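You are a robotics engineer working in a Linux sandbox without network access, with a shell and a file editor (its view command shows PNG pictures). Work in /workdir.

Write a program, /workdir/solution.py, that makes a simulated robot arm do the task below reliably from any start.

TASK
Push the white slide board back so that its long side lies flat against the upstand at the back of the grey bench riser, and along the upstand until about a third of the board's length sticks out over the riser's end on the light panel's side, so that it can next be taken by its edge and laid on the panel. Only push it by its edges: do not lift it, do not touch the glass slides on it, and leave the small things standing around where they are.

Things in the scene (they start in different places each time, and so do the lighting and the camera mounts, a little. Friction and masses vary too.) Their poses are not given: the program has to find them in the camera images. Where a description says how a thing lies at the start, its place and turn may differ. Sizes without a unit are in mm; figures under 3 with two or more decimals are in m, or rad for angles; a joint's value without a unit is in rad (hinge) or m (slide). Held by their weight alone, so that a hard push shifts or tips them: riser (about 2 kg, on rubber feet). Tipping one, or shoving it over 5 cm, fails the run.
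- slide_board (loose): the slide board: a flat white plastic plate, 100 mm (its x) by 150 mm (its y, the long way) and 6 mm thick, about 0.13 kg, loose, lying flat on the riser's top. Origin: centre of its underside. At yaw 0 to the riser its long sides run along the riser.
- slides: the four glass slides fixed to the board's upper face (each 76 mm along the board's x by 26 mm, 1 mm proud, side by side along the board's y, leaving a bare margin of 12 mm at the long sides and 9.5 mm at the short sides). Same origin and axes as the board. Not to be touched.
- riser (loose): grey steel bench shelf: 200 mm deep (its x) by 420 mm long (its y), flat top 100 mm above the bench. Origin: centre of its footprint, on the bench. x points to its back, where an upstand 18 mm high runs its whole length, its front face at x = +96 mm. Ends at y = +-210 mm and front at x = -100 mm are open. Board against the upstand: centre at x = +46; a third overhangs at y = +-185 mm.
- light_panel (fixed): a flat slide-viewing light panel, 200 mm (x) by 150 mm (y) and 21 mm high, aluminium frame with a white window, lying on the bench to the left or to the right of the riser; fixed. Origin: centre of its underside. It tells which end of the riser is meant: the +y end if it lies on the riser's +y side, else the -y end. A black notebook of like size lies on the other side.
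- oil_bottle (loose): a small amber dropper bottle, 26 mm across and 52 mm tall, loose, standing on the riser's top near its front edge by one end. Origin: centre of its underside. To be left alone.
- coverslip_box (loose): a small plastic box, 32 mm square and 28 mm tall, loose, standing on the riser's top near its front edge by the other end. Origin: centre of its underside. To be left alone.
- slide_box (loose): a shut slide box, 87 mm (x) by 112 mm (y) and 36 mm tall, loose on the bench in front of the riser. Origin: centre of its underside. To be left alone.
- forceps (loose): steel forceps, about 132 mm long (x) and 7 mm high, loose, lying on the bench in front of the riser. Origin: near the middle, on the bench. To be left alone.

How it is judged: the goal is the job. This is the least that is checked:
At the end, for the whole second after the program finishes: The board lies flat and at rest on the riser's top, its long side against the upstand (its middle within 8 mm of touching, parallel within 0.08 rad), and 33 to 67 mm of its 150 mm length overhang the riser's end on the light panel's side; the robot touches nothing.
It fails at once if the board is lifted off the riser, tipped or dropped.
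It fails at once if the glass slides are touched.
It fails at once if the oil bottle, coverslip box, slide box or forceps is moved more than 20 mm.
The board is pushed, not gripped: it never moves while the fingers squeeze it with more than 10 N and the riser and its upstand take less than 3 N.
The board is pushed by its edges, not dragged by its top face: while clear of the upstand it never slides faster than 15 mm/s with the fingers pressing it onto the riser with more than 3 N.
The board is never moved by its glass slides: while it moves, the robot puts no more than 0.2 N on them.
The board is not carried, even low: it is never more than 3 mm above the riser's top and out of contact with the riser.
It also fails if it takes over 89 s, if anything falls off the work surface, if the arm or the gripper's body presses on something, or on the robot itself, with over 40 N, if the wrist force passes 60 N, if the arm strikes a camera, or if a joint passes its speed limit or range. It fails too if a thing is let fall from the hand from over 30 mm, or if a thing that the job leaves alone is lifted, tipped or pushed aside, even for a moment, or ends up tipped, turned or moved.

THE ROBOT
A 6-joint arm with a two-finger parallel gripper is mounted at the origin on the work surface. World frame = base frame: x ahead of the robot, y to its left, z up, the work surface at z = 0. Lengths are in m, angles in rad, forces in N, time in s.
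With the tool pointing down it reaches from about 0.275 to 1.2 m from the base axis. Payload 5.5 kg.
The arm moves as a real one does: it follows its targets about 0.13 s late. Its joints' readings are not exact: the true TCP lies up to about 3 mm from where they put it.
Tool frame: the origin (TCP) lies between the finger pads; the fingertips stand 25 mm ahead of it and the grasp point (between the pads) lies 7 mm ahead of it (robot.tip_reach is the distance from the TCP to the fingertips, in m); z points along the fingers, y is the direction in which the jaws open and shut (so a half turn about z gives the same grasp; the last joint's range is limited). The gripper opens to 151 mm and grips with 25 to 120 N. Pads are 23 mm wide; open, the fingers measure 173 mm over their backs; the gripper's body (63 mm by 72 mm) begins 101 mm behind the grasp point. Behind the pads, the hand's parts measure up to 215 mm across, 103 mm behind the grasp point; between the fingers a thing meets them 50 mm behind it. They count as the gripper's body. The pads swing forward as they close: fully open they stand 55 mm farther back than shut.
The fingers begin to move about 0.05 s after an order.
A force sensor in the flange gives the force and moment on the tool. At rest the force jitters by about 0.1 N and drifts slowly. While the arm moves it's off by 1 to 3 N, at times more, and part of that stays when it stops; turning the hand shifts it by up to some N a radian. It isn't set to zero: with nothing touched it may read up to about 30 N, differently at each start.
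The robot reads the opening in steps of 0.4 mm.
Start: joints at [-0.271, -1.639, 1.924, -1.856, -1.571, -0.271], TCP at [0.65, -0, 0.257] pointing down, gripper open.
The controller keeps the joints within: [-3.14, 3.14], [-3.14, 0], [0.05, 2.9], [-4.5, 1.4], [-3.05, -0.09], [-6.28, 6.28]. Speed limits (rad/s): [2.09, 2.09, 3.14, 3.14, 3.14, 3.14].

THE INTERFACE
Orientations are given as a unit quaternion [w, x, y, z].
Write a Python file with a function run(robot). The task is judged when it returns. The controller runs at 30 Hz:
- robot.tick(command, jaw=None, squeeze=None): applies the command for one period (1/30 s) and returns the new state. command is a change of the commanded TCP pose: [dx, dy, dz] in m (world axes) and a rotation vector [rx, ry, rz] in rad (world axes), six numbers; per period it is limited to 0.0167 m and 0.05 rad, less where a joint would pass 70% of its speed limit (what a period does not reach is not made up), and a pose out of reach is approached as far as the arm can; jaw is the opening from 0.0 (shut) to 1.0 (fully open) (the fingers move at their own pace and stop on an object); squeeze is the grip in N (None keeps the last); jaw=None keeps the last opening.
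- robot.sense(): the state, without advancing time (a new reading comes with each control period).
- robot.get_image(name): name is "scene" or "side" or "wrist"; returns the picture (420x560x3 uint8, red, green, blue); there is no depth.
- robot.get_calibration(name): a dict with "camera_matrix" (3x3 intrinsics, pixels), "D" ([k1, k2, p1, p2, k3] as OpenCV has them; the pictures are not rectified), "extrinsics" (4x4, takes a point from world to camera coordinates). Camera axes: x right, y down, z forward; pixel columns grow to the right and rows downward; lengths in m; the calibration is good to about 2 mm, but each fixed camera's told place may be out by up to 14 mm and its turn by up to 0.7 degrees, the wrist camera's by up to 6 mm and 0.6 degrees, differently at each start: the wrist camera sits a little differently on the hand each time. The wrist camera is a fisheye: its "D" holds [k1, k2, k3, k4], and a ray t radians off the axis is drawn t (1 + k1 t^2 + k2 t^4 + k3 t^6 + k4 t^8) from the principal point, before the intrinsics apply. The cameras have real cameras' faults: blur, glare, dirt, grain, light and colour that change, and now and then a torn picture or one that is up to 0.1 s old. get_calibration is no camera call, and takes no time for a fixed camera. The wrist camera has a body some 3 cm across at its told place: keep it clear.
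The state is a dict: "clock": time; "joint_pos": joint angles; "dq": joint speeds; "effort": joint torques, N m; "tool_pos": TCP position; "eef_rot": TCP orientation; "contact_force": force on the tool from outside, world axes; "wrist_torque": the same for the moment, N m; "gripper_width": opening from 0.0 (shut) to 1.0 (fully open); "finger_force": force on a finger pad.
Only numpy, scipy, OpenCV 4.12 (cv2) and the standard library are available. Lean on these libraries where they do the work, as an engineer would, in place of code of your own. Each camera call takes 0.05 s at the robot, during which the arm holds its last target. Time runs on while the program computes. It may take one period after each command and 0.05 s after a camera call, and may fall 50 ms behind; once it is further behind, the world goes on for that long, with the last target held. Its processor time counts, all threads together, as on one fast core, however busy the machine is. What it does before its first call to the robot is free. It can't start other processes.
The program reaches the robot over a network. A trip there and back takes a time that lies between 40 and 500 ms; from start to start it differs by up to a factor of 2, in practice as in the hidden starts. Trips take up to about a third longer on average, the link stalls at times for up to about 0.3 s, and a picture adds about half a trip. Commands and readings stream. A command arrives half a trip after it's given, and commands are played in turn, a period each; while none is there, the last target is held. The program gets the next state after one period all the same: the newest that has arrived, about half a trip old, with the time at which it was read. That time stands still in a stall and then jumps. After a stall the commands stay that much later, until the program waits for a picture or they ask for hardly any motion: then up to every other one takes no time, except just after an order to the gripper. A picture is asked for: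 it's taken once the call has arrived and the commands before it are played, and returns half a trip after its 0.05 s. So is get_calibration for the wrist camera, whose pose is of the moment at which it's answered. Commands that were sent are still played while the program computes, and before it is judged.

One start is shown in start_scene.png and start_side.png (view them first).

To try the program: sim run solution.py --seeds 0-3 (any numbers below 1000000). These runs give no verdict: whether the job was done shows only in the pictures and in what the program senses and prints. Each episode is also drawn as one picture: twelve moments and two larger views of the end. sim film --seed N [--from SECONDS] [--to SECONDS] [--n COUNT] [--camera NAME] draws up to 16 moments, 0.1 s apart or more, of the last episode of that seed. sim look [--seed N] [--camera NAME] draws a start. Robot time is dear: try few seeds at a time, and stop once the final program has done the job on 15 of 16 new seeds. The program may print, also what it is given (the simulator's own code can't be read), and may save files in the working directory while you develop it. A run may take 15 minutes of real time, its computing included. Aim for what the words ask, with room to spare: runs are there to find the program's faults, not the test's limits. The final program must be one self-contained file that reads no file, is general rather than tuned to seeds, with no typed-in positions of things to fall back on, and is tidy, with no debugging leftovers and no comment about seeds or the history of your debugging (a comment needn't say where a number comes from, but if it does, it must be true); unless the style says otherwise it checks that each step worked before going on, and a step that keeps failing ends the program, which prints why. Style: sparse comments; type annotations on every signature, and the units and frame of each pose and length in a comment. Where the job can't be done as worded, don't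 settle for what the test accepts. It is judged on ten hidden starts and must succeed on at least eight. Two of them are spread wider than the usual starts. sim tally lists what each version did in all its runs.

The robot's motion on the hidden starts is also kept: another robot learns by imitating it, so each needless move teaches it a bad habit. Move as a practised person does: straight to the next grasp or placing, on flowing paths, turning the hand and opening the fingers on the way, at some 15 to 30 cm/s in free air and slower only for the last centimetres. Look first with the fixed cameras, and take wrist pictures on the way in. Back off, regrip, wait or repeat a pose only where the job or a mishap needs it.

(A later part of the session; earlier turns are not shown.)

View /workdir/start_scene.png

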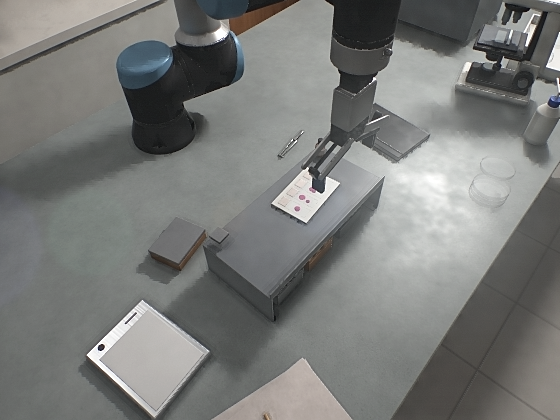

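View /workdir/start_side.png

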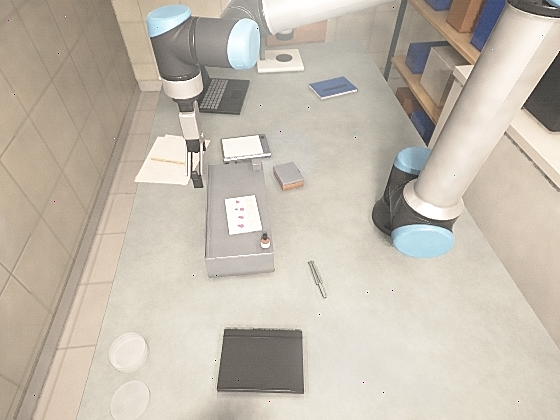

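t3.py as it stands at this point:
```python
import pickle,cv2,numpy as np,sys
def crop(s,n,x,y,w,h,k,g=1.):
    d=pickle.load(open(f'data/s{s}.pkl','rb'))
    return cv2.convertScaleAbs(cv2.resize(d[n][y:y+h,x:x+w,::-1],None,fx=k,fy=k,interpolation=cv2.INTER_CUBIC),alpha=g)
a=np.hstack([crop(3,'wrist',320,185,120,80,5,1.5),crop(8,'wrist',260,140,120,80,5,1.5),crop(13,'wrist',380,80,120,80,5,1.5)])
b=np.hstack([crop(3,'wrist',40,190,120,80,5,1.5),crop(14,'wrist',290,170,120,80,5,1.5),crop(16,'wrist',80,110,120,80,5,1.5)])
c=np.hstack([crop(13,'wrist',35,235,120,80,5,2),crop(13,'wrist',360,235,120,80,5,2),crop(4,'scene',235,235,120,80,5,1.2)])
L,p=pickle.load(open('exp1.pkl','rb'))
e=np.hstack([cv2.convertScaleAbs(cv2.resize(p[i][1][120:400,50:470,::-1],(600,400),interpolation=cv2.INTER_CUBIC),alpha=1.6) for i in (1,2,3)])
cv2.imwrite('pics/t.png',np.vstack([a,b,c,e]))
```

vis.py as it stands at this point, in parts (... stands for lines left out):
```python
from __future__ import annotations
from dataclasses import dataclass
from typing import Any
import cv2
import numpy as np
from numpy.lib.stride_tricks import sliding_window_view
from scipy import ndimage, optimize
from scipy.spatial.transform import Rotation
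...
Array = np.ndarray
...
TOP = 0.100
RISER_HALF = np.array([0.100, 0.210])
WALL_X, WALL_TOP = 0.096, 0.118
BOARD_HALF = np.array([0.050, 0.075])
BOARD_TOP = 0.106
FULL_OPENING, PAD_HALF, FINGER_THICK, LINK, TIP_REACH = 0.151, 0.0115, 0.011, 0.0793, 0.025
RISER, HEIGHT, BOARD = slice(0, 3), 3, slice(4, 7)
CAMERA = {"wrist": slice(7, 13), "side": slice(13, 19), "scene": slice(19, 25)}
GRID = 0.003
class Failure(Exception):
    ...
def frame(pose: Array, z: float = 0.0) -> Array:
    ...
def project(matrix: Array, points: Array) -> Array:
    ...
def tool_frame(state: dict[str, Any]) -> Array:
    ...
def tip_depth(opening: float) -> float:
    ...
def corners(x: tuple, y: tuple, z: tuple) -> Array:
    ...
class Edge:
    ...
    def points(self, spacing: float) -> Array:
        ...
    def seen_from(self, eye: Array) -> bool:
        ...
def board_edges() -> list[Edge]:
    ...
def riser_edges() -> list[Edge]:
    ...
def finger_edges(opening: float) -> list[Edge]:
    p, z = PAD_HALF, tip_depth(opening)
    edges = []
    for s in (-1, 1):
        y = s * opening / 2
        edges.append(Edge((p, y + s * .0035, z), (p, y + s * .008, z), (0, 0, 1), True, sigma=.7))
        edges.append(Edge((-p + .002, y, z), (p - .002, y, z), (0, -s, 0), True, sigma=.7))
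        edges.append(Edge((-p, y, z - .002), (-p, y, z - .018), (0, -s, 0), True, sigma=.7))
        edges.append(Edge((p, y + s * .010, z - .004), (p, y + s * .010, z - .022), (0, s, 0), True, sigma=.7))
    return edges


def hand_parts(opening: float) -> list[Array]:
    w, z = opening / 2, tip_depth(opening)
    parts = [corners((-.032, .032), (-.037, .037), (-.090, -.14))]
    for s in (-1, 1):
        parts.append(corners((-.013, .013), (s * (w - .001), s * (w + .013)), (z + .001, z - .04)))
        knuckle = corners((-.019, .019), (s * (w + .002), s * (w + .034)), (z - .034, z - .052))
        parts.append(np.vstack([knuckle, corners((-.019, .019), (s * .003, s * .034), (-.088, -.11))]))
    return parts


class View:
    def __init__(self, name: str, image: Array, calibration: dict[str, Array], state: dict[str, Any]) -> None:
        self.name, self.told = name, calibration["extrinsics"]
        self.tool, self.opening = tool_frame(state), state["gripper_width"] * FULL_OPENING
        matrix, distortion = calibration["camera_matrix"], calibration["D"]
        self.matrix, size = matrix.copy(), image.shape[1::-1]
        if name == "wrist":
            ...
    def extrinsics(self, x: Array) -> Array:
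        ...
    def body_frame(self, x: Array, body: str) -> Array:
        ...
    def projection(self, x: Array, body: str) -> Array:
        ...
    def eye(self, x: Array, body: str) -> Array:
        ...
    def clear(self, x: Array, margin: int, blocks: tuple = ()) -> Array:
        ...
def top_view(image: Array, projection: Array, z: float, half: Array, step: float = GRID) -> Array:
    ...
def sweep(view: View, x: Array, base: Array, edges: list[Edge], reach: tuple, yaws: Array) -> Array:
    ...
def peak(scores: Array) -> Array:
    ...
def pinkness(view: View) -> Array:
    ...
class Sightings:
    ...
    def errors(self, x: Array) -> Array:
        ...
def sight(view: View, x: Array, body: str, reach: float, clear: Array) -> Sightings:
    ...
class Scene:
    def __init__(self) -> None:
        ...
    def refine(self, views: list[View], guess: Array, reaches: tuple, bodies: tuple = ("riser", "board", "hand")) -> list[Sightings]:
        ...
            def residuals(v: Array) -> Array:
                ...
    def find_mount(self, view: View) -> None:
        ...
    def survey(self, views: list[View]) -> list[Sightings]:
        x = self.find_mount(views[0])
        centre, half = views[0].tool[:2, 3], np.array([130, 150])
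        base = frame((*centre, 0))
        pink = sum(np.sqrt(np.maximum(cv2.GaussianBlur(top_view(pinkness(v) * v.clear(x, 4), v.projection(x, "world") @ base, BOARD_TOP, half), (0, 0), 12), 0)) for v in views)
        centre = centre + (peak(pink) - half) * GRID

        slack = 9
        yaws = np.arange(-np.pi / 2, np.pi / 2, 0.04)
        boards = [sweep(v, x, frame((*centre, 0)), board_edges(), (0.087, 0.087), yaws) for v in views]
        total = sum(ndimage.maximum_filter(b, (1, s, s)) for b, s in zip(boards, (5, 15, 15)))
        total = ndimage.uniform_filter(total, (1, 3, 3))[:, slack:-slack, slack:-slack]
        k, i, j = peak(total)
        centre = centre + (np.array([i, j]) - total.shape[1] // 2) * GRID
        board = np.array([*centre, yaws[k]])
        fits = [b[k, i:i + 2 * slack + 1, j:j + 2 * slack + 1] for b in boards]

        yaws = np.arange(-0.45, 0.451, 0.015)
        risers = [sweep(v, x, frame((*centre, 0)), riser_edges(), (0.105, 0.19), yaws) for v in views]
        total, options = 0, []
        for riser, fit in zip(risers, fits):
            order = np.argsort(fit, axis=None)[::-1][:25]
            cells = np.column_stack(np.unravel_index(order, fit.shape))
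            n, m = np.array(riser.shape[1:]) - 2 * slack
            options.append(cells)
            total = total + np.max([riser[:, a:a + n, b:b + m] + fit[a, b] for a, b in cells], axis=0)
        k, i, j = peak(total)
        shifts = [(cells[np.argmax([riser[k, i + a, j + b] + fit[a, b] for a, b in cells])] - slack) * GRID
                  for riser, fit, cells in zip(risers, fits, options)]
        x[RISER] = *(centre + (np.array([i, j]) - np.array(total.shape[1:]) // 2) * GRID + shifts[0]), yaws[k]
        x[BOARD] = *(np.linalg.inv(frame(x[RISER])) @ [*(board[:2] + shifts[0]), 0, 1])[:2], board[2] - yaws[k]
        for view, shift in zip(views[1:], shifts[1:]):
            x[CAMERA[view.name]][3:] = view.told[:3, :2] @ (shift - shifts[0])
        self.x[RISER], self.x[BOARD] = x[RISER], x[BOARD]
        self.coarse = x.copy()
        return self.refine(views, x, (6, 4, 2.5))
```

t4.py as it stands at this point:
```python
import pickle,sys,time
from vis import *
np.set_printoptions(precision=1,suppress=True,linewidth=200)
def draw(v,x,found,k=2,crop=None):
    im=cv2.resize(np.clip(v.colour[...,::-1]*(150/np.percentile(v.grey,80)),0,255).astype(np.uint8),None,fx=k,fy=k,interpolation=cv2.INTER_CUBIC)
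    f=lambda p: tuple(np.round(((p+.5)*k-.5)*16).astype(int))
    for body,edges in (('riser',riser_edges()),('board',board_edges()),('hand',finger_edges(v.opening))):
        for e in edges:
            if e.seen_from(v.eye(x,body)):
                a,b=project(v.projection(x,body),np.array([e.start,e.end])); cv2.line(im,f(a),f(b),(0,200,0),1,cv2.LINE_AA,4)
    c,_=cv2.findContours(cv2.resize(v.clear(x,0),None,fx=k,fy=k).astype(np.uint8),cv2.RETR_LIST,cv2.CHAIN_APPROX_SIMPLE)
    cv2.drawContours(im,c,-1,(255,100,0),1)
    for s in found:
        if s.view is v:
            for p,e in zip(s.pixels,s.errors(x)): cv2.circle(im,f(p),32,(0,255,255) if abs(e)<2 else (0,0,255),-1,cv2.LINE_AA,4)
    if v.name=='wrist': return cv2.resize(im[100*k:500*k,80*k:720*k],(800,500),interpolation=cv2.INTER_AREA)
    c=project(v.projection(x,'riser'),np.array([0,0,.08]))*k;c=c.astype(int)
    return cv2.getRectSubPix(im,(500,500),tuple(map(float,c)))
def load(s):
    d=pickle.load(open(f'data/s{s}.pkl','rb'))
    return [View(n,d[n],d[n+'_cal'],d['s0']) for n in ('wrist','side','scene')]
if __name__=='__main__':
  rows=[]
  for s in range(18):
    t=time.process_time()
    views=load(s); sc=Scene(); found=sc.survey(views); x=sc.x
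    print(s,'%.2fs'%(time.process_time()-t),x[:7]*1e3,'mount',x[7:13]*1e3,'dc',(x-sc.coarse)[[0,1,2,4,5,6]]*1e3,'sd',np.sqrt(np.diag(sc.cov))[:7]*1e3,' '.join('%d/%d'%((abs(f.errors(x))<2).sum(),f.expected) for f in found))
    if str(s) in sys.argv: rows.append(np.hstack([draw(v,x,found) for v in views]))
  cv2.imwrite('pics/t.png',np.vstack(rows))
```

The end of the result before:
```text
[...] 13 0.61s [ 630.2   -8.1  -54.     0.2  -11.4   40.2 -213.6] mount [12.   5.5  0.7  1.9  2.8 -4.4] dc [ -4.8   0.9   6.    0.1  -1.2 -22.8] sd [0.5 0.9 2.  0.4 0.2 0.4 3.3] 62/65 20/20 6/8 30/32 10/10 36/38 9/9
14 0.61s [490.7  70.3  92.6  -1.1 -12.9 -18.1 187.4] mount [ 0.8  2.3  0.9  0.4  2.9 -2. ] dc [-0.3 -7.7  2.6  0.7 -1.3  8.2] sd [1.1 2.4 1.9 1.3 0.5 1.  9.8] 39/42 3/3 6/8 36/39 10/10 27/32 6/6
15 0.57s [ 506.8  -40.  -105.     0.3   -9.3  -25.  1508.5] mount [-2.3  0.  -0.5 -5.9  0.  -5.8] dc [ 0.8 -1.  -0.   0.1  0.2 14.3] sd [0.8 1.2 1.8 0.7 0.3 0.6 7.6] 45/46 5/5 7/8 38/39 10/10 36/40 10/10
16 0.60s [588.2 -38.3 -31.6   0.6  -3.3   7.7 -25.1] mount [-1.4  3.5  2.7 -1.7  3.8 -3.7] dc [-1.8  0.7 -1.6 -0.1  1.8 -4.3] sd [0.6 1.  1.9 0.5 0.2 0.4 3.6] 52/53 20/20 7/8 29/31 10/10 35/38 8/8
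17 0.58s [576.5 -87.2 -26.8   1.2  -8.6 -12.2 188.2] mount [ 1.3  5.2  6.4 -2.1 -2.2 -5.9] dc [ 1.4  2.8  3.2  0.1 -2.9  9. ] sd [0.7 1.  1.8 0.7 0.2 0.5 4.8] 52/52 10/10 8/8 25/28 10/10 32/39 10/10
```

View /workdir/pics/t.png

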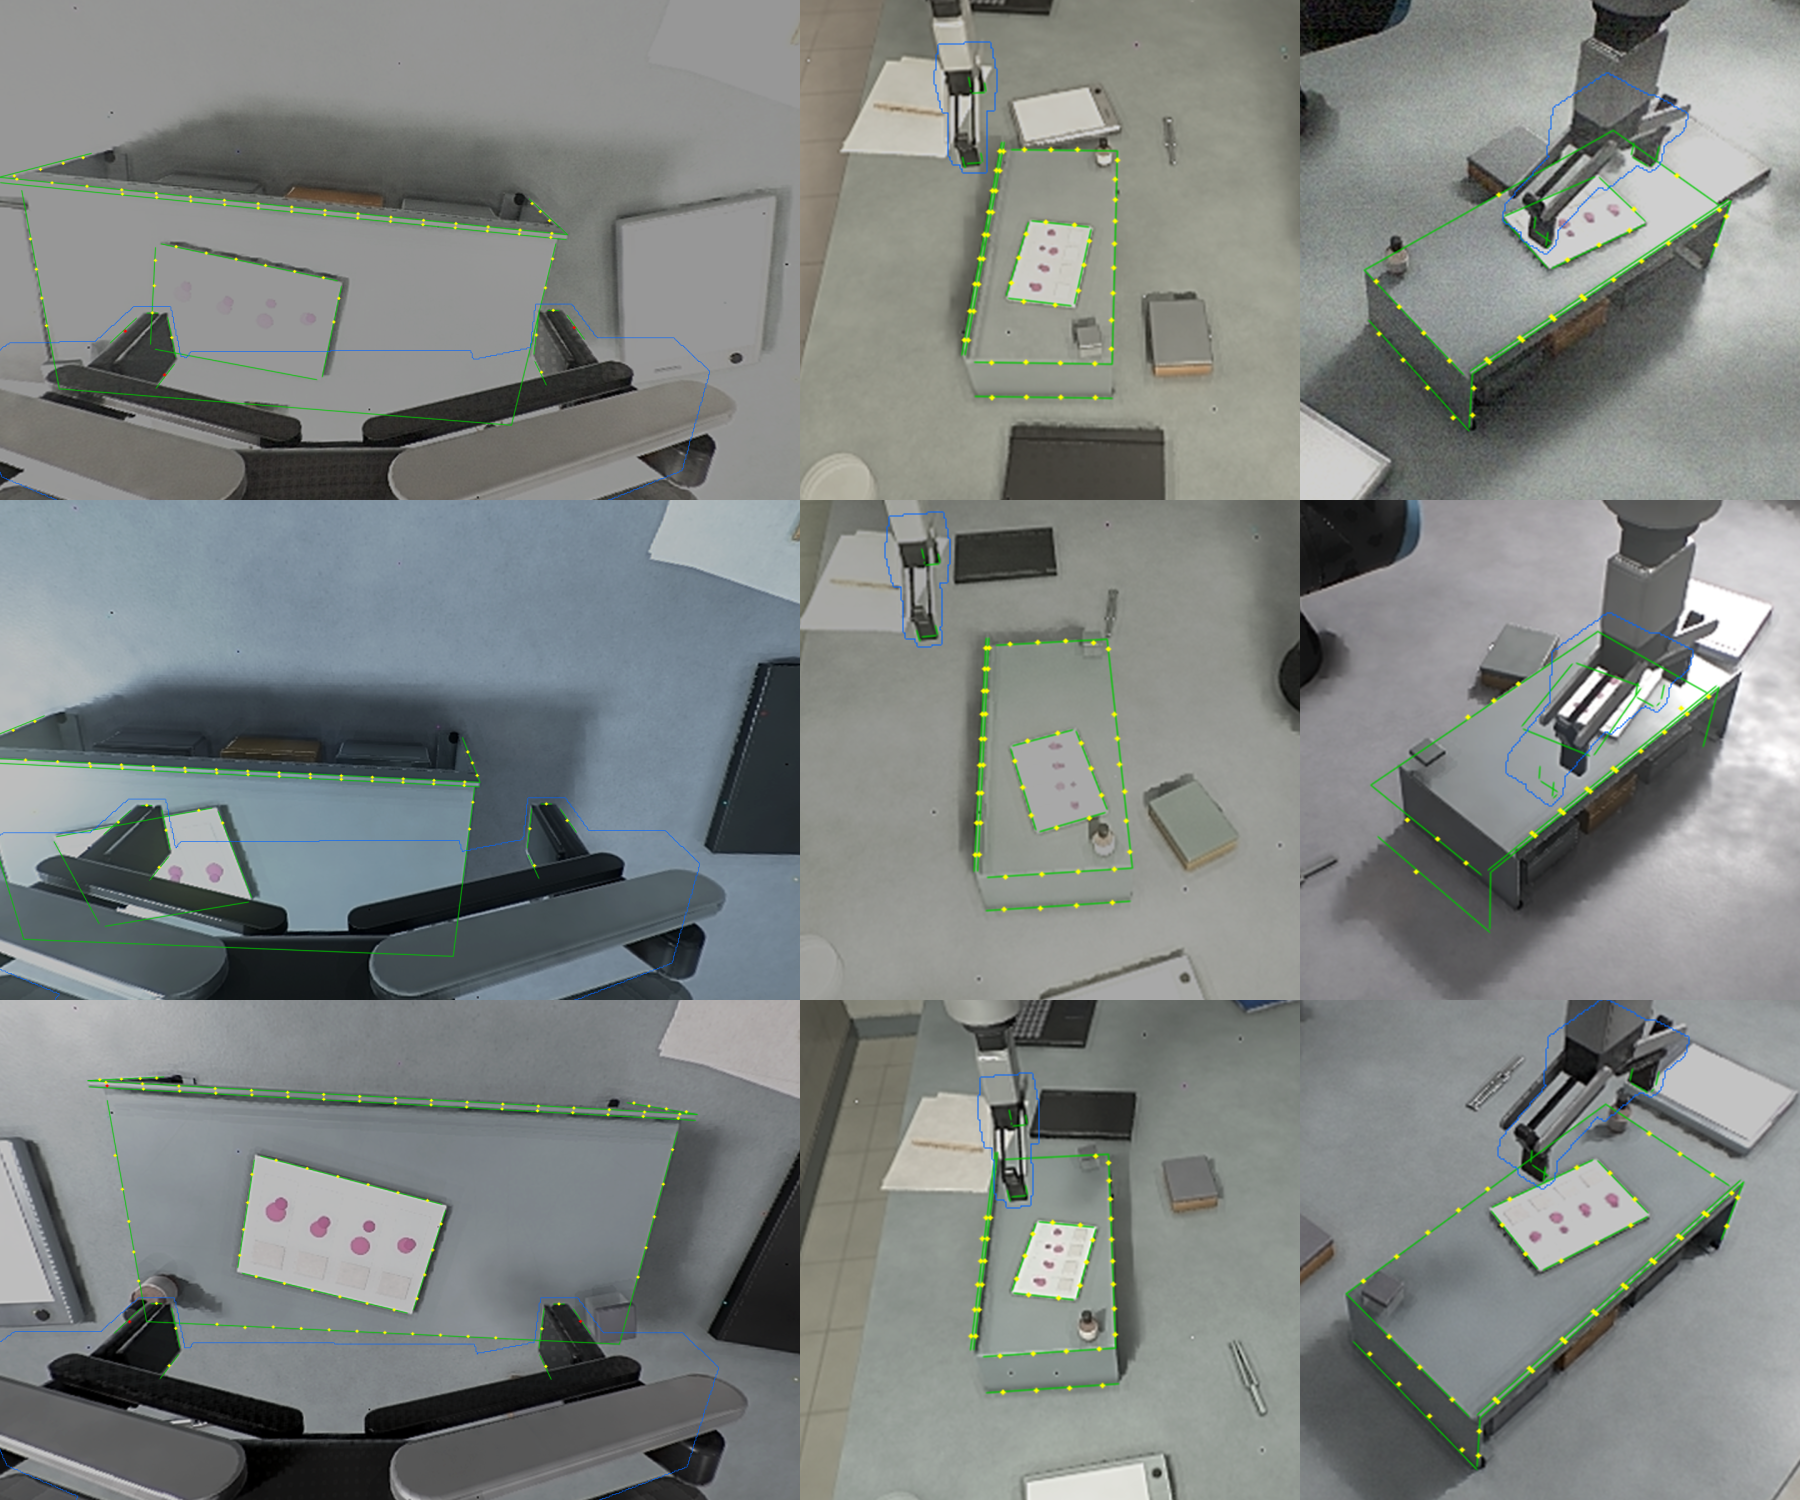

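```bash
cd /workdir; cat > t5.py <<'E'
from t4 import *
views=load(3); sc=Scene(); sc.survey(views); x=sc.x
d=pickle.load(open('data/s3.pkl','rb'))
L,p=pickle.load(open('exp1.pkl','rb'))
M=d['wrist_cal']['extrinsics']@tool_frame(d['s0'])
vs=[]
for st,im in p:
    cal=dict(d['wrist_cal']);cal['extrinsics']=M@np.linalg.inv(tool_frame(st)); vs.append(View('wrist',im,cal,st))
vs.append(views[0])
out=[]
for v in (vs[2],vs[5],vs[6]):
  row=[]
  for X in (.0115,.02):
    A=np.array([[0,0,X],[1/3500,0,-.125],[0,-1/3500,.03],[0,0,1]])
    im=cv2.warpPerspective(np.clip(v.colour[...,::-1]*1.8,0,255).astype(np.uint8),v.projection(x,'hand')@A,(875,560),flags=cv2.INTER_CUBIC|cv2.WARP_INVERSE_MAP)
    for y in range(-120,121,20):
        u=int((y+125)*3.5);cv2.line(im,(u,0),(u,560),(0,160,0),1);cv2.putText(im,str(y),(u,12),0,.4,(0,0,255))
    for z in range(20,-130,-20):
        u=int((30-z)*3.5);cv2.line(im,(0,u),(875,u),(0,160,0),1);cv2.putText(im,str(z),(0,u),0,.4,(0,0,255))
    row.append(im)
  print(v.opening,tip_depth(v.opening))
  out.append(np.hstack(row))
cv2.imwrite('pics/t.png',np.vstack(out))
E
OMP_NUM_THREADS=1 python3 t5.py
```

View /workdir/pics/t.png

```text
0.05997443633952254 0.01911155730836351
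0.13012635278514587 -0.008964880305562889
0.15084479442970825 -0.029806082421042483
```

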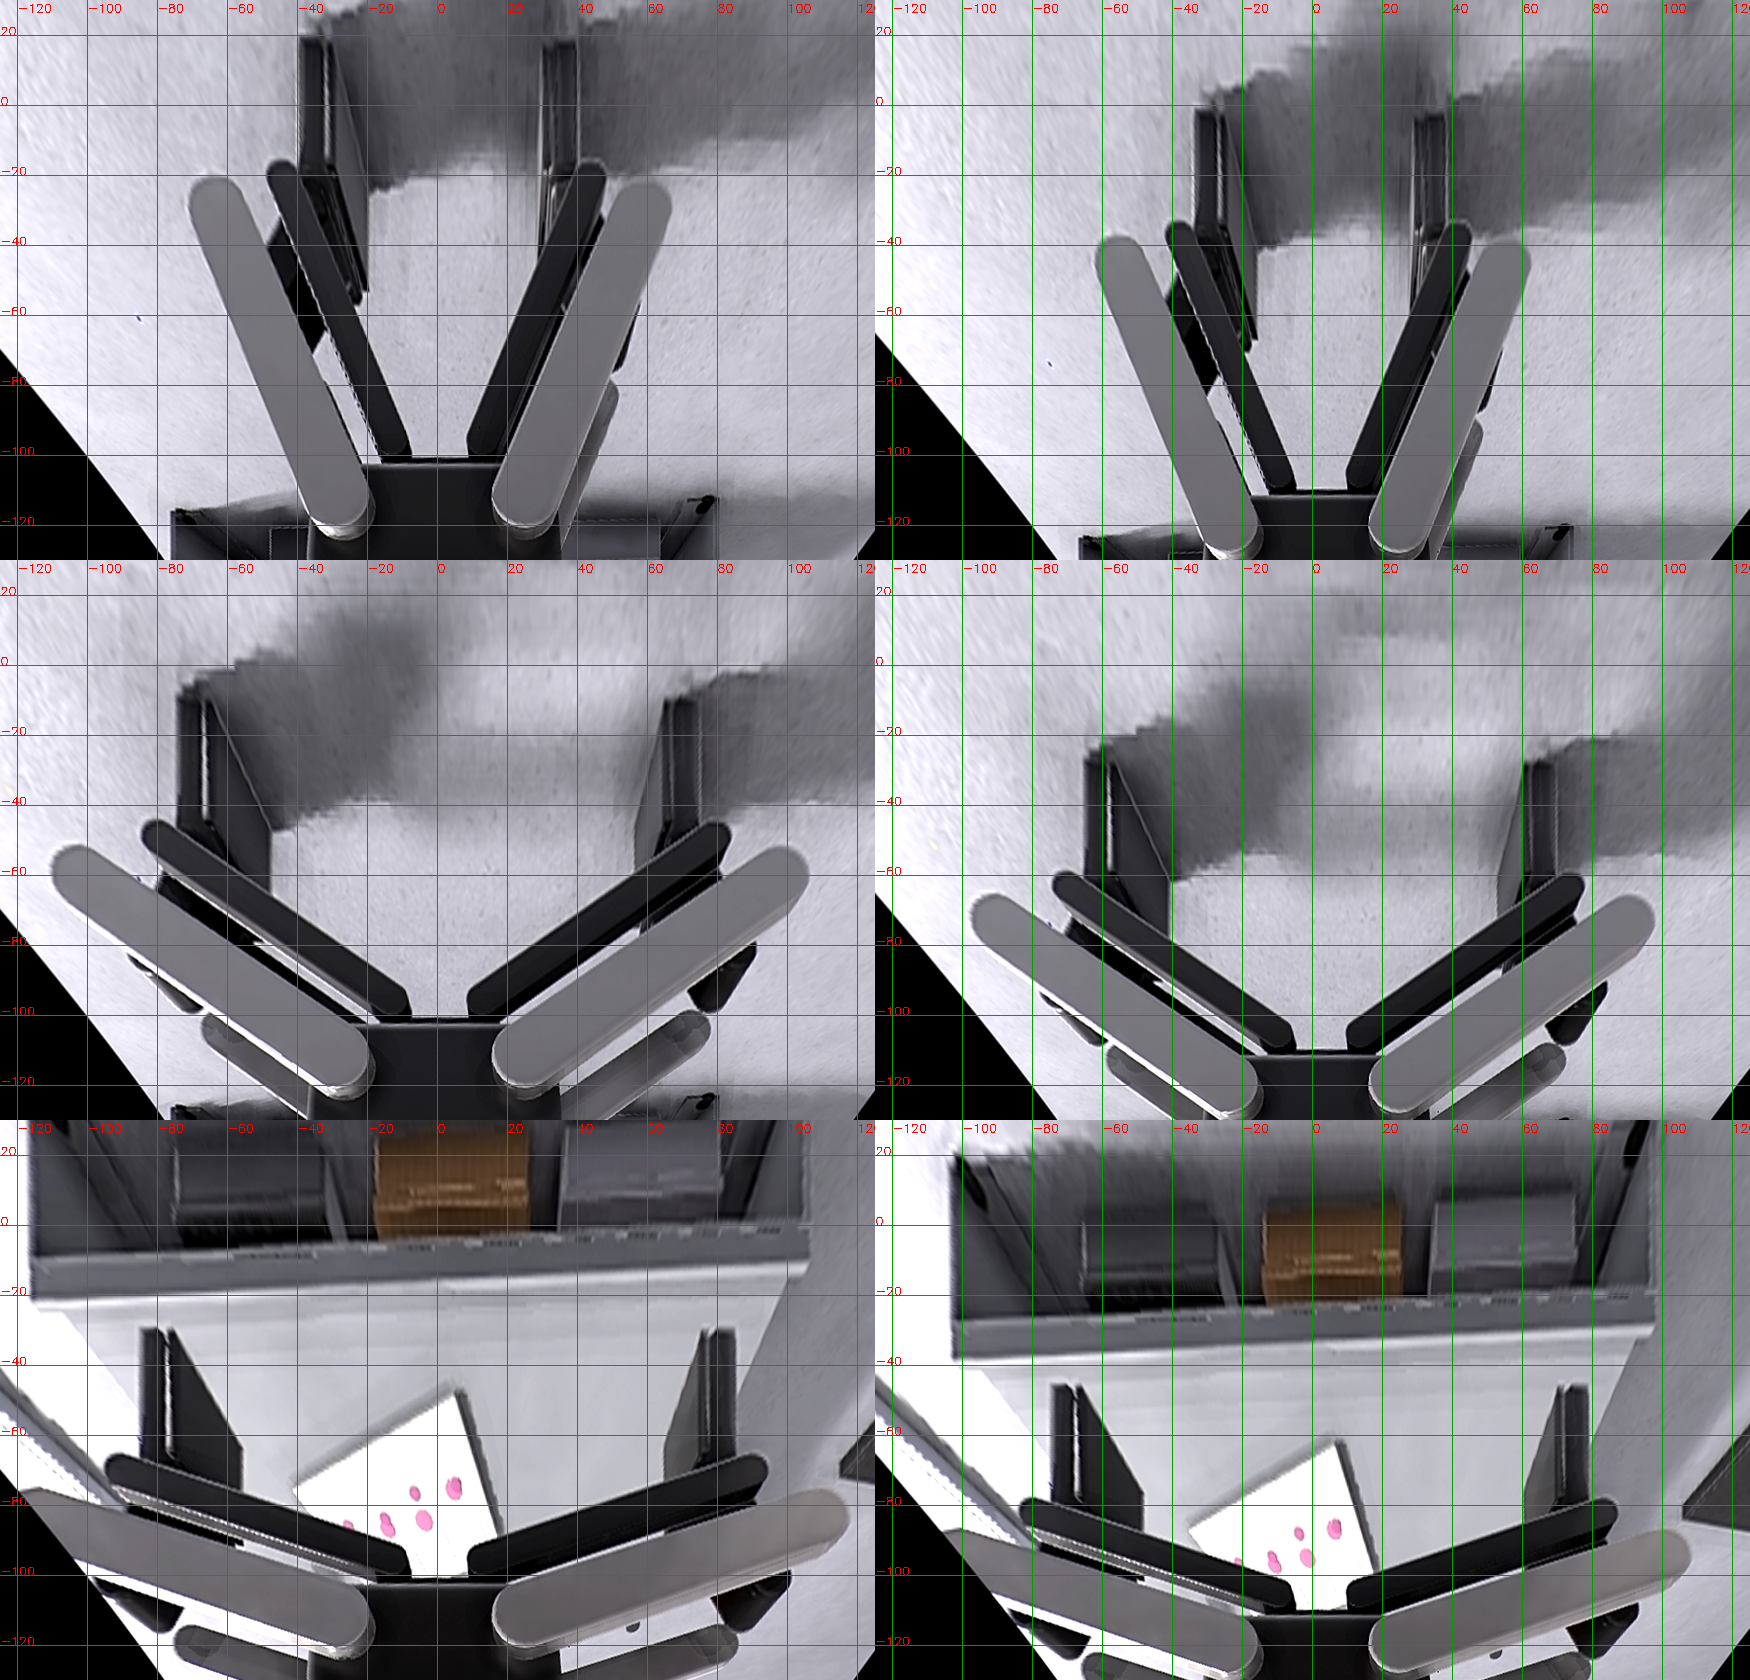

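```bash
cd /workdir; python3 - <<'E'
s=open('vis.py').read()
a=s.index("def hand_parts");b=s.index("class View")
s=s[:a]+'''def hand_parts(opening: float) -> list[Array]:
    w, z, x = opening / 2, tip_depth(opening), (-.012, .012)
    parts = [np.vstack([corners(x, (-.037, .037), (-.100,)), corners((-.032, .032), (-.037, .037), (-.14, -.15))])]
    for s in (-1, 1):
        parts.append(corners(x, (s * w, s * (w + FINGER_THICK)), (z, z - .04)))
        outline = [(.008, -.094), (w + .010, z - .034), (w + .020, z - .034), (w + .044, z - .044), (w + .044, z - .058), (.038, -.125)]
        parts.append(np.array([[a, s * b, c] for a in x for b, c in outline]))
    return parts


'''+s[b:]
s=s.replace("y + s * .010, z - .004), (p, y + s * .010","y + s * .0093, z - .004), (p, y + s * .0093")
a=s.index("        slack = 9");b=s.index("        x[RISER] = *(centre")
s=s[:a]+'''        slack = 11
        yaws = np.arange(-np.pi / 2, np.pi / 2, 0.04)
        boards = [sweep(v, x, frame((*centre, 0)), board_edges(), (0.093, 0.093), yaws) for v in views]
        total = sum(ndimage.maximum_filter(b, (1, s, s)) for b, s in zip(boards, (3, 17, 17)))
        total = ndimage.uniform_filter(total, (1, 5, 5))[:, slack:-slack, slack:-slack]
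        k, i, j = peak(total)
        centre = centre + (np.array([i, j]) - total.shape[1] // 2) * GRID
        board = np.array([*centre, yaws[k]])
        window = 2 * slack + 1
        fits = [b[k, i:i + window, j:j + window] for b in boards]

        yaws = np.arange(-0.45, 0.451, 0.015)
        risers = [sweep(v, x, frame((*centre, 0)), riser_edges(), (0.105, 0.19), yaws) for v in views]
        total = 0
        for riser, fit in zip(risers, fits):
            cells = zip(*np.unravel_index(np.argsort(fit, axis=None)[-40:], fit.shape))
            n, m = np.array(riser.shape[1:]) - 2 * slack
            total = total + np.max([riser[:, a:a + n, b:b + m] + fit[a, b] for a, b in cells], axis=0)
        k, i, j = peak(total)
        shifts = [(peak(riser[max(k - 1, 0):k + 2, i:i + window, j:j + window].max(axis=0) + fit) - slack) * GRID
                  for riser, fit in zip(risers, fits)]
        self.shifts=np.array(shifts)
'''+s[b:]
open('vis.py','w').write(s)
s=open('t4.py').read()
s=s.replace("  rows=[]\n","  rows=[];R={};M=[]\n").replace("    if str(s) in","""    M.append(x[7:]*1e3)
    for f in found:
        for k,e in zip(f.edge,f.errors(x)*f.sigmas): R.setdefault((f.view.name,f.body,int(k)),[]).append(-e)
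    if str(s) in""").replace("'sd',np.sqrt(np.diag(sc.cov))[:7]*1e3,","'sh',sc.shifts.ravel()*1e3,")
s+="""  print(np.mean(M,0),np.std(M,0),sep='\\n')
  if 'stats' in sys.argv:
    for k,v in sorted(R.items()): print(k,len(v),'%.2f %.2f'%(np.median(v),np.std(v)))
"""
open('t4.py','w').write(s)
E
OMP_NUM_THREADS=1 python3 t4.py 5 7 14 stats
```

View /workdir/pics/t.png

```text
0 0.73s [ 563.7   34.5  113.5   -0.6   -5.8  -19.8 1361.6] mount [-5.  -2.2 -3.6 -3.8  1.7 -2. ] dc [-2.3 -1.5 -6.5  2.6  0.3 12.4] sh [ 0.  0. -3.  0.  6. -3.] 50/55 20/20 8/8 31/34 10/10 31/40 7/7
1 0.66s [ 559.5   70.9 -110.8    2.9   -3.5   40.4 -126. ] mount [-1.5 -8.4 -5.6  2.8  3.4 -2.9] dc [ 2.4 -1.1 -5.8  0.9 -1.3 19.8] sh [ 0.  0. -3. 12. -9.  6.] 46/54 17/17 7/8 38/39 10/10 27/37 5/5
2 0.72s [ 547.     2.6  -94.2    0.3   -2.7   27.  -177.6] mount [ 2.1  6.2  4.  -0.3  4.1 -0.3] dc [-1.  -0.4 10.8  0.1  0.2  8.2] sh [ 0.  0. 12. 15. -9. 12.] 50/51 20/20 7/8 39/39 10/10 34/39 7/7
3 0.64s [485.6  31.2  24.6  -0.3 -13.5  41.6 290.6] mount [-1.1 -1.2 -2.2 -0.1  0.  -4.3] dc [ 0.6  1.2 -5.4  0.3 -0.8 11.4] sh [ 0.  0.  6.  0.  3. -3.] 42/44 9/9 8/8 31/39 9/10 29/35 6/6
4 0.64s [ 574.5   43.1  -96.1   -0.7   -0.7  -24.1 1358.2] mount [-0.5  1.4 -6.4 -0.7 -2.5  2. ] dc [-0.6  1.1 -6.1  0.1  0.1 -1. ] sh [  0.   0.   0.   9. -15.   9.] 51/53 20/20 7/8 35/39 10/10 30/36 7/7
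5 0.61s [ 507.3  -13.   -47.5   -0.3  -27.4  -13.9 -180.4] mount [ 1.4  1.4  3.4  1.1 -4.5 -0.7] dc [ -1.7   2.   -2.5   2.   -0.6 -14.6] sh [ 0.  0.  3.  6. -3. -3.] 44/45 9/9 6/8 38/39 10/10 37/40 8/8
6 0.64s [523.3 -60.8 -25.    0.5  14.8  16.  -68.5] mount [ 1.4  0.8 -3.3  1.3  1.5 -6.3] dc [-0.8  2.2  5.   0.3 -2.5 -7.7] sh [ 0.  0. -3.  6. -3.  3.] 50/51 17/17 8/8 39/39 8/10 38/40 8/8
7 0.64s [503.9 129.9 -58.2   0.2  -7.8  68.6 245.5] mount [-1.1  1.7 -3.2 -1.9  0.6 -3.1] dc [ 0.9 -2.1  1.8 -0.9  2.9 -3.7] sh [ 3.  0.  9.  9. -3.  9.] 40/45 5/5 8/8 37/39 10/10 30/38 3/4
8 0.62s [535.8  99.8  75.8  -0.8 -13.6 -13.8 388.4] mount [-0.7  0.2  6.4 -1.8  1.5 -2.6] dc [-0.2  0.8  0.8 -0.5  0.3 -5.8] sh [  0.   0.  -6. -18.  18.  -9.] 49/51 16/16 8/8 35/39 8/10 28/38 6/6
9 0.61s [485.   89.3  70.3  -0.1   3.2  49.6 173.4] mount [ 2.2  2.7 -0.2  1.9  0.4 -3.2] dc [  0.    2.3  -4.7   2.4  -1.4 -20.8] sh [ -3.  -6.   0.  21. -12.   3.] 44/44 8/8 8/8 37/39 10/10 30/32 3/3
10 0.63s [491.  -89.8 -79.8  -0.7  10.7  72.7  77. ] mount [-0.2 -0.4 -4.6 -4.2  2.3  1.4] dc [ 0.   0.2 -4.8 -1.8 -0.5 12.7] sh [ 3.  0.  6. 24.  3. 15.] 48/48 13/13 7/8 35/39 10/10 34/40 7/7
11 0.66s [ 578.5  -73.3 -107.5    0.7   -9.1   26.5 -205.7] mount [0.1 4.9 2.5 1.2 4.  1.6] dc [ 0.5  1.7 -2.5  0.  -2.7 20.1] sh [  0.   0.  18.  -3.  -9. -12.] 63/63 20/20 7/8 29/31 8/10 37/39 8/8
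12 0.75s [ 523.8    2.7  -73.    -0.8    7.   -16.2 -128.5] mount [-1.3 -0.3  0.1 -0.8 -1.1 -6.4] dc [-0.3 -0.3  2.  -0.3  1.3  7.3] sh [ 0.  0.  6.  3. 12. -6.] 43/46 17/17 8/8 37/39 10/10 38/40 7/7
13 0.66s [ 630.2   -8.6  -54.1    0.2  -11.4   40.5 -214. ] mount [11.4  3.4 -0.2  2.4  2.6 -4.4] dc [ -1.9   3.4   5.9   0.3  -3.9 -23.2] sh [ 0.  0. -6. -3. -6.  0.] 62/66 20/20 8/8 30/35 10/10 36/39 9/9
14 0.63s [486.5 111.7  92.   -1.  -11.5 -66.4 182.4] mount [ 2.9  2.7  0.3  0.4  3.1 -2.5] dc [-1.6 -2.3  2.   0.6  1.8  3.2] sh [ 0.  0. 12.  0. -9. 12.] 32/47 10/10 8/8 32/39 10/10 23/31 6/6
15 0.66s [ 506.8  -39.9 -106.     0.4   -9.3  -24.8 1507.8] mount [-2.9 -0.7 -1.4 -5.6 -0.2 -6. ] dc [ 0.8 -0.9 -1.   0.1  0.3 13.6] sh [0. 0. 0. 9. 3. 0.] 48/49 10/10 7/8 38/39 10/10 37/40 10/10
16 0.65s [587.4 -37.9 -32.3   0.4  -3.4   7.6 -24.9] mount [ 1.7  4.4  2.3 -1.8  4.1 -4.3] dc [-2.7  1.1 -2.3 -0.3  1.7 -4.1] sh [ 3. -3. 12. -9.  9.  6.] 65/66 20/20 8/8 29/31 10/10 36/39 8/8
17 0.65s [575.5 -87.5 -26.7   0.4  -8.6 -11.8 187.2] mount [ 4.   5.2  6.3 -2.  -1.9 -6.5] dc [ 0.5  2.5  3.3  0.1 -2.5  8. ] sh [ 0.  0. -3. -9.  3.  6.] 57/60 17/17 8/8 25/29 10/10 32/39 10/10
[ 0.7  1.2 -0.3 -0.7  1.1 -2.8 -0.4 -0.4  1.7 -2.   3.1 -3.8  1.   0.7  2.9  0.4 -0.8  1.8]
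[3.4 3.3 3.7 2.3 2.4 2.7 3.2 3.7 3.  3.5 5.9 5.4 3.5 3.3 3.6 3.2 4.4 4.6]
('scene', 'board', 0) 42 -0.14 0.44
('scene', 'board', 1) 31 -0.13 0.15
('scene', 'board', 2) 40 0.02 0.17
('scene', 'board', 3) 13 0.07 0.14
('scene', 'riser', 0) 154 -0.08 0.36
('scene', 'riser', 1) 119 -0.22 0.28
('scene', 'riser', 2) 104 -0.03 0.43
('scene', 'riser', 3) 65 0.09 0.22
('scene', 'riser', 4) 66 0.29 0.99
('scene', 'riser', 5) 30 -0.09 0.66
('scene', 'riser', 6) 22 -0.02 0.25
('scene', 'riser', 8) 31 -0.03 0.46
('side', 'board', 0) 54 -0.17 0.19
('side', 'board', 1) 36 -0.20 0.28
('side', 'board', 2) 54 0.11 0.29
('side', 'board', 3) 36 -0.33 0.39
('side', 'riser', 0) 133 -0.24 0.65
('side', 'riser', 1) 143 -0.33 0.36
('side', 'riser', 2) 152 0.05 0.32
('side', 'riser', 3) 57 -0.12 0.44
('side', 'riser', 6) 72 -0.04 0.37
('side', 'riser', 7) 68 0.08 0.77
('wrist', 'board', 0) 60 0.04 0.10
('wrist', 'board', 1) 60 0.00 0.09
('wrist', 'board', 2) 100 -0.03 0.13
('wrist', 'board', 3) 48 0.01 0.15
('wrist', 'hand', 0) 18 0.06 0.14
('wrist', 'hand', 1) 18 -0.04 0.11
('wrist', 'hand', 2) 18 -0.53 0.43
('wrist', 'hand', 3) 18 -0.16 0.39
('wrist', 'hand', 4) 18 -0.09 0.10
('wrist', 'hand', 5) 18 0.06 0.12
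('wrist', 'hand', 6) 16 -0.65 0.19
('wrist', 'hand', 7) 18 0.00 0.12
('wrist', 'riser', 0) 299 0.22 0.14
('wrist', 'riser', 1) 294 0.63 0.33
('wrist', 'riser', 2) 50 0.09 0.58
('wrist', 'riser', 3) 56 -0.09 0.19
('wrist', 'riser', 5) 60 0.27 0.81
('wrist', 'riser', 6) 63 0.13 0.44
('wrist', 'riser', 8) 66 -0.52 0.79
```

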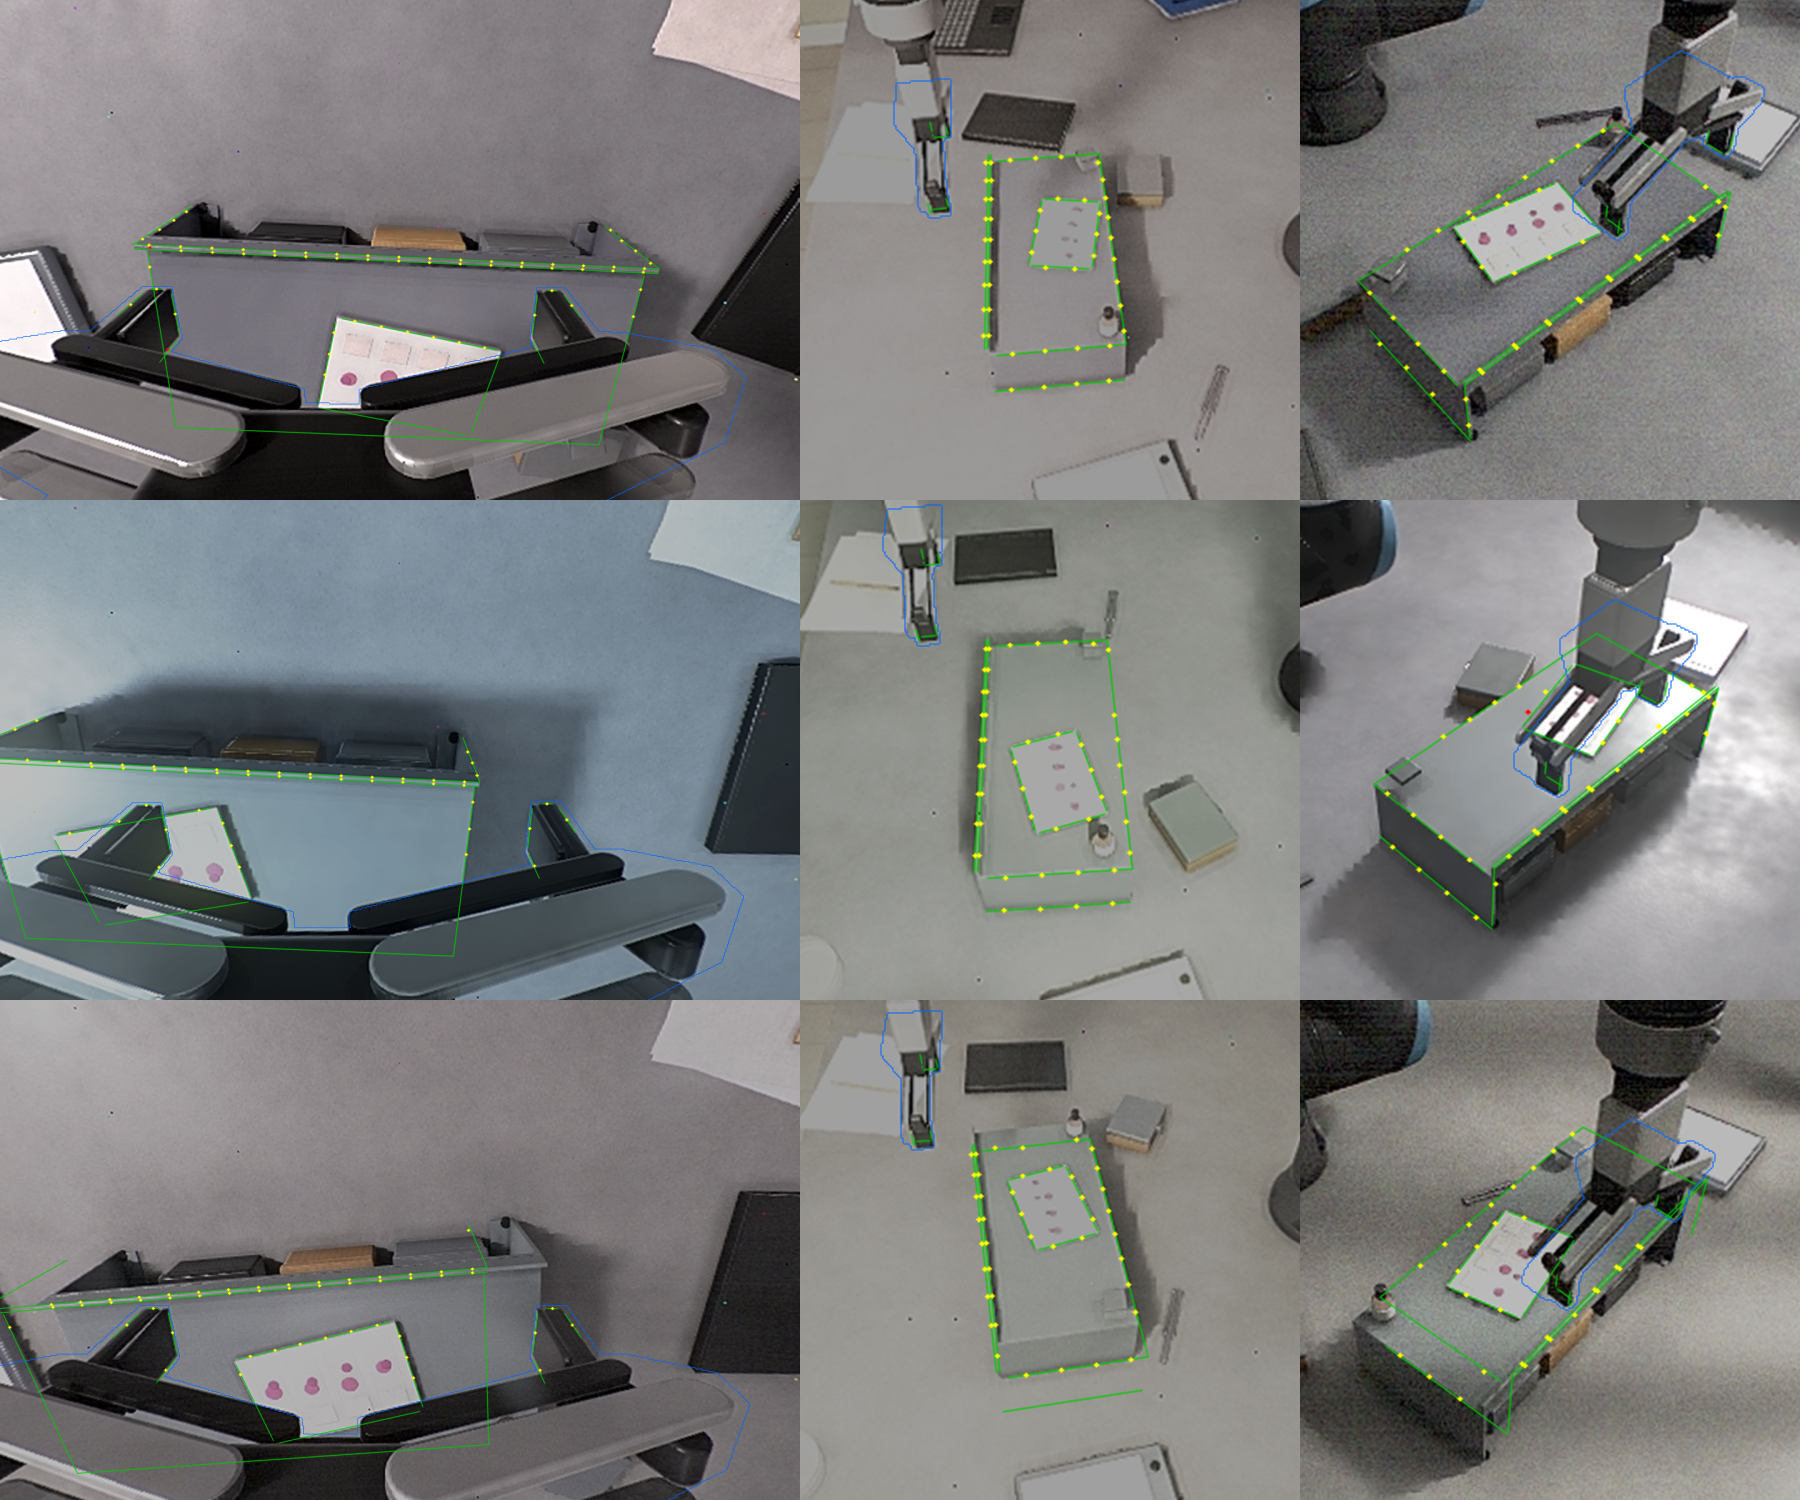

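```bash
cd /workdir; cat > t6.py <<'E'
from t4 import *
np.set_printoptions(precision=1,suppress=True,linewidth=250)
views=load(14); sc=Scene(); sc.survey(views); x=sc.x
for v in views:
    print(v.name)
    for k,e in enumerate(riser_edges()):
        if e.start[2]==e.end[2] and e.seen_from(v.eye(x,'riser')):
            S=sweep(v,x,frame(x[RISER]),[e],(.003,.06),np.array([0.]))
            print(k,S[0].max(0))
E
OMP_NUM_THREADS=1 python3 t6.py
```

```text
wrist
0 [8.1 8.1 8.  8.  8.2 8.2 8.1 8.  8.1 8.  7.9 7.8 7.8 7.7 7.6 7.5 7.5 7.5 7.4 7.3 7.2 7.2 7.1 7.  7.  7.1 6.9 6.8 6.8 6.8 6.7 6.6 6.5 6.6 6.5 6.3 6.3 6.3 6.2 6.1 6. ]
1 [4.4 4.5 4.4 4.3 4.3 4.4 4.4 4.3 4.2 4.3 4.2 4.1 4.1 4.1 4.  3.9 3.8 3.9 3.8 3.8 3.7 3.8 3.7 3.6 3.6 3.7 3.6 3.6 3.5 3.6 3.5 3.4 3.4 3.4 3.3 3.3 3.3 3.3 3.2 3.2 3.1]
2 [0. 0. 0. 0. 0. 0. 0. 0. 0. 0. 0. 0. 0. 0. 0. 0. 0. 0. 0. 0. 0. 0. 0. 0. 0. 0. 0. 0. 0. 0. 0. 0. 0. 0. 0. 0. 0. 0. 0. 0. 0.]
3 [0.4 0.3 0.1 0.5 0.9 0.6 0.  0.1 0.5 0.7 0.7 0.8 0.8 0.6 0.6 0.6 0.6 0.6 0.5 0.4 0.3 0.4 0.3 0.4 0.3 0.2 0.2 0.2 0.2 0.3 0.3 0.2 0.  0.1 0.3 0.3 0.  0.1 0.2 0.6 0.9]
6 [0.3 0.2 0.2 0.4 0.9 0.5 0.3 0.2 0.1 0.1 0.1 0.1 0.5 0.6 0.6 0.8 1.  1.2 0.7 0.6 1.1 0.7 0.4 1.1 1.5 0.2 1.  0.7 1.6 1.1 0.2 0.1 0.  0.2 0.2 0.2 0.1 0.1 0.2 0.1 0.2]
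side
0 [2.5 2.6 2.6 2.6 2.5 2.6 2.6 2.6 2.6 2.6 2.7 2.7 2.7 2.7 2.7 2.7 2.7 2.7 2.7 2.6 2.5 2.6 2.6 2.5 2.5 2.6 2.6 2.5 2.5 2.6 2.6 2.5 2.4 2.5 2.5 2.4 2.4 2.5 2.5 2.4 2.4]
1 [6.  6.1 6.1 6.2 6.3 6.3 6.3 6.4 6.4 6.4 6.4 6.5 6.5 6.5 6.5 6.5 6.5 6.5 6.4 6.4 6.4 6.4 6.4 6.3 6.3 6.3 6.3 6.2 6.1 6.1 6.1 6.  5.9 5.9 5.9 5.8 5.7 5.8 5.7 5.7 5.6]
2 [6.5 6.5 6.5 6.6 6.7 6.7 6.7 6.8 6.8 6.7 6.8 6.8 6.8 6.8 6.8 6.9 6.9 6.8 6.8 6.7 6.7 6.6 6.6 6.6 6.5 6.5 6.5 6.5 6.4 6.3 6.3 6.3 6.2 6.2 6.2 6.1 6.  5.9 6.1 6.1 6. ]
3 [0.4 0.5 0.5 0.2 0.3 0.6 0.8 0.7 0.8 0.7 0.5 0.3 0.1 0.2 0.3 0.2 0.3 0.7 1.2 1.4 1.2 1.3 1.2 1.2 1.1 0.9 0.6 0.1 0.1 0.3 0.3 0.3 0.2 0.  0.2 0.4 0.6 0.7 0.4 0.2 0.8]
6 [0.8 2.5 0.5 3.4 4.5 2.4 0.2 0.5 0.4 0.6 0.6 0.1 0.  0.2 0.3 1.3 2.3 3.2 3.6 1.  5.  4.  1.5 1.8 3.  2.8 1.8 0.5 0.3 0.4 0.2 0.1 0.2 0.  0.2 0.3 0.3 0.4 0.5 0.4 0.3]
7 [2.1 2.5 0.3 2.8 2.7 1.4 0.7 1.5 1.8 1.6 1.  0.2 0.1 0.3 0.2 0.1 0.1 0.1 0.1 0.1 0.1 0.1 0.1 0.2 0.3 0.1 0.1 0.1 0.  0.1 0.1 0.2 0.2 0.  0.1 0.2 0.1 0.1 0.2 0.1 0.3]
scene
0 [4.2 4.4 4.4 4.4 4.3 4.5 4.5 4.5 4.3 4.4 4.3 4.2 4.  4.1 4.1 4.1 3.9 4.  3.9 3.8 3.7 3.7 3.7 3.7 3.5 3.5 3.5 3.5 3.4 3.4 3.3 3.3 3.2 3.2 3.1 3.1 3.  3.1 2.9 2.9 2.9]
1 [3.3 3.4 3.4 3.2 3.3 3.5 3.5 3.3 3.3 3.4 3.3 3.1 3.1 3.2 3.2 3.  3.  3.1 3.  2.9 2.9 2.9 2.9 2.8 2.8 2.8 2.8 2.7 2.8 2.8 2.7 2.6 2.7 2.7 2.6 2.5 2.6 2.6 2.5 2.4 2.4]
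2 [2.4 2.2 2.1 2.4 2.6 2.4 2.2 2.5 2.7 2.5 2.4 2.7 2.8 2.6 2.5 2.8 3.  2.8 2.7 2.8 2.9 2.7 2.6 2.8 2.9 2.6 2.5 2.6 2.7 2.4 2.2 2.2 2.3 2.1 1.9 2.  2.2 2.  1.7 1.7 2. ]
3 [0.8 0.7 0.4 2.1 4.9 4.2 0.9 0.4 0.4 0.1 1.  1.4 1.5 2.  1.5 1.  1.5 1.4 1.3 1.1 0.6 1.1 1.3 1.1 1.7 0.9 0.4 0.9 0.8 0.6 0.6 0.2 0.  0.3 0.2 0.4 0.9 1.  1.  1.1 1.4]
4 [1.5 1.3 1.3 1.1 0.4 0.8 1.4 1.7 1.4 0.8 0.4 0.5 0.4 0.3 0.2 0.3 0.8 0.1 0.1 1.4 2.5 2.  0.7 0.6 0.9 0.5 0.6 0.7 0.4 0.4 0.9 0.8 0.4 0.7 0.7 0.5 0.7 0.7 0.3 0.6 0.8]
6 [0.6 0.3 0.1 0.  0.2 0.  0.2 0.1 0.3 0.5 0.5 0.3 0.1 0.1 0.1 0.2 0.1 0.1 0.2 0.1 0.1 0.1 0.2 0.2 0.3 0.3 0.1 0.2 0.3 0.2 0.2 0.2 0.2 0.2 0.3 0.2 0.2 0.1 0.4 0.3 0.1]
```

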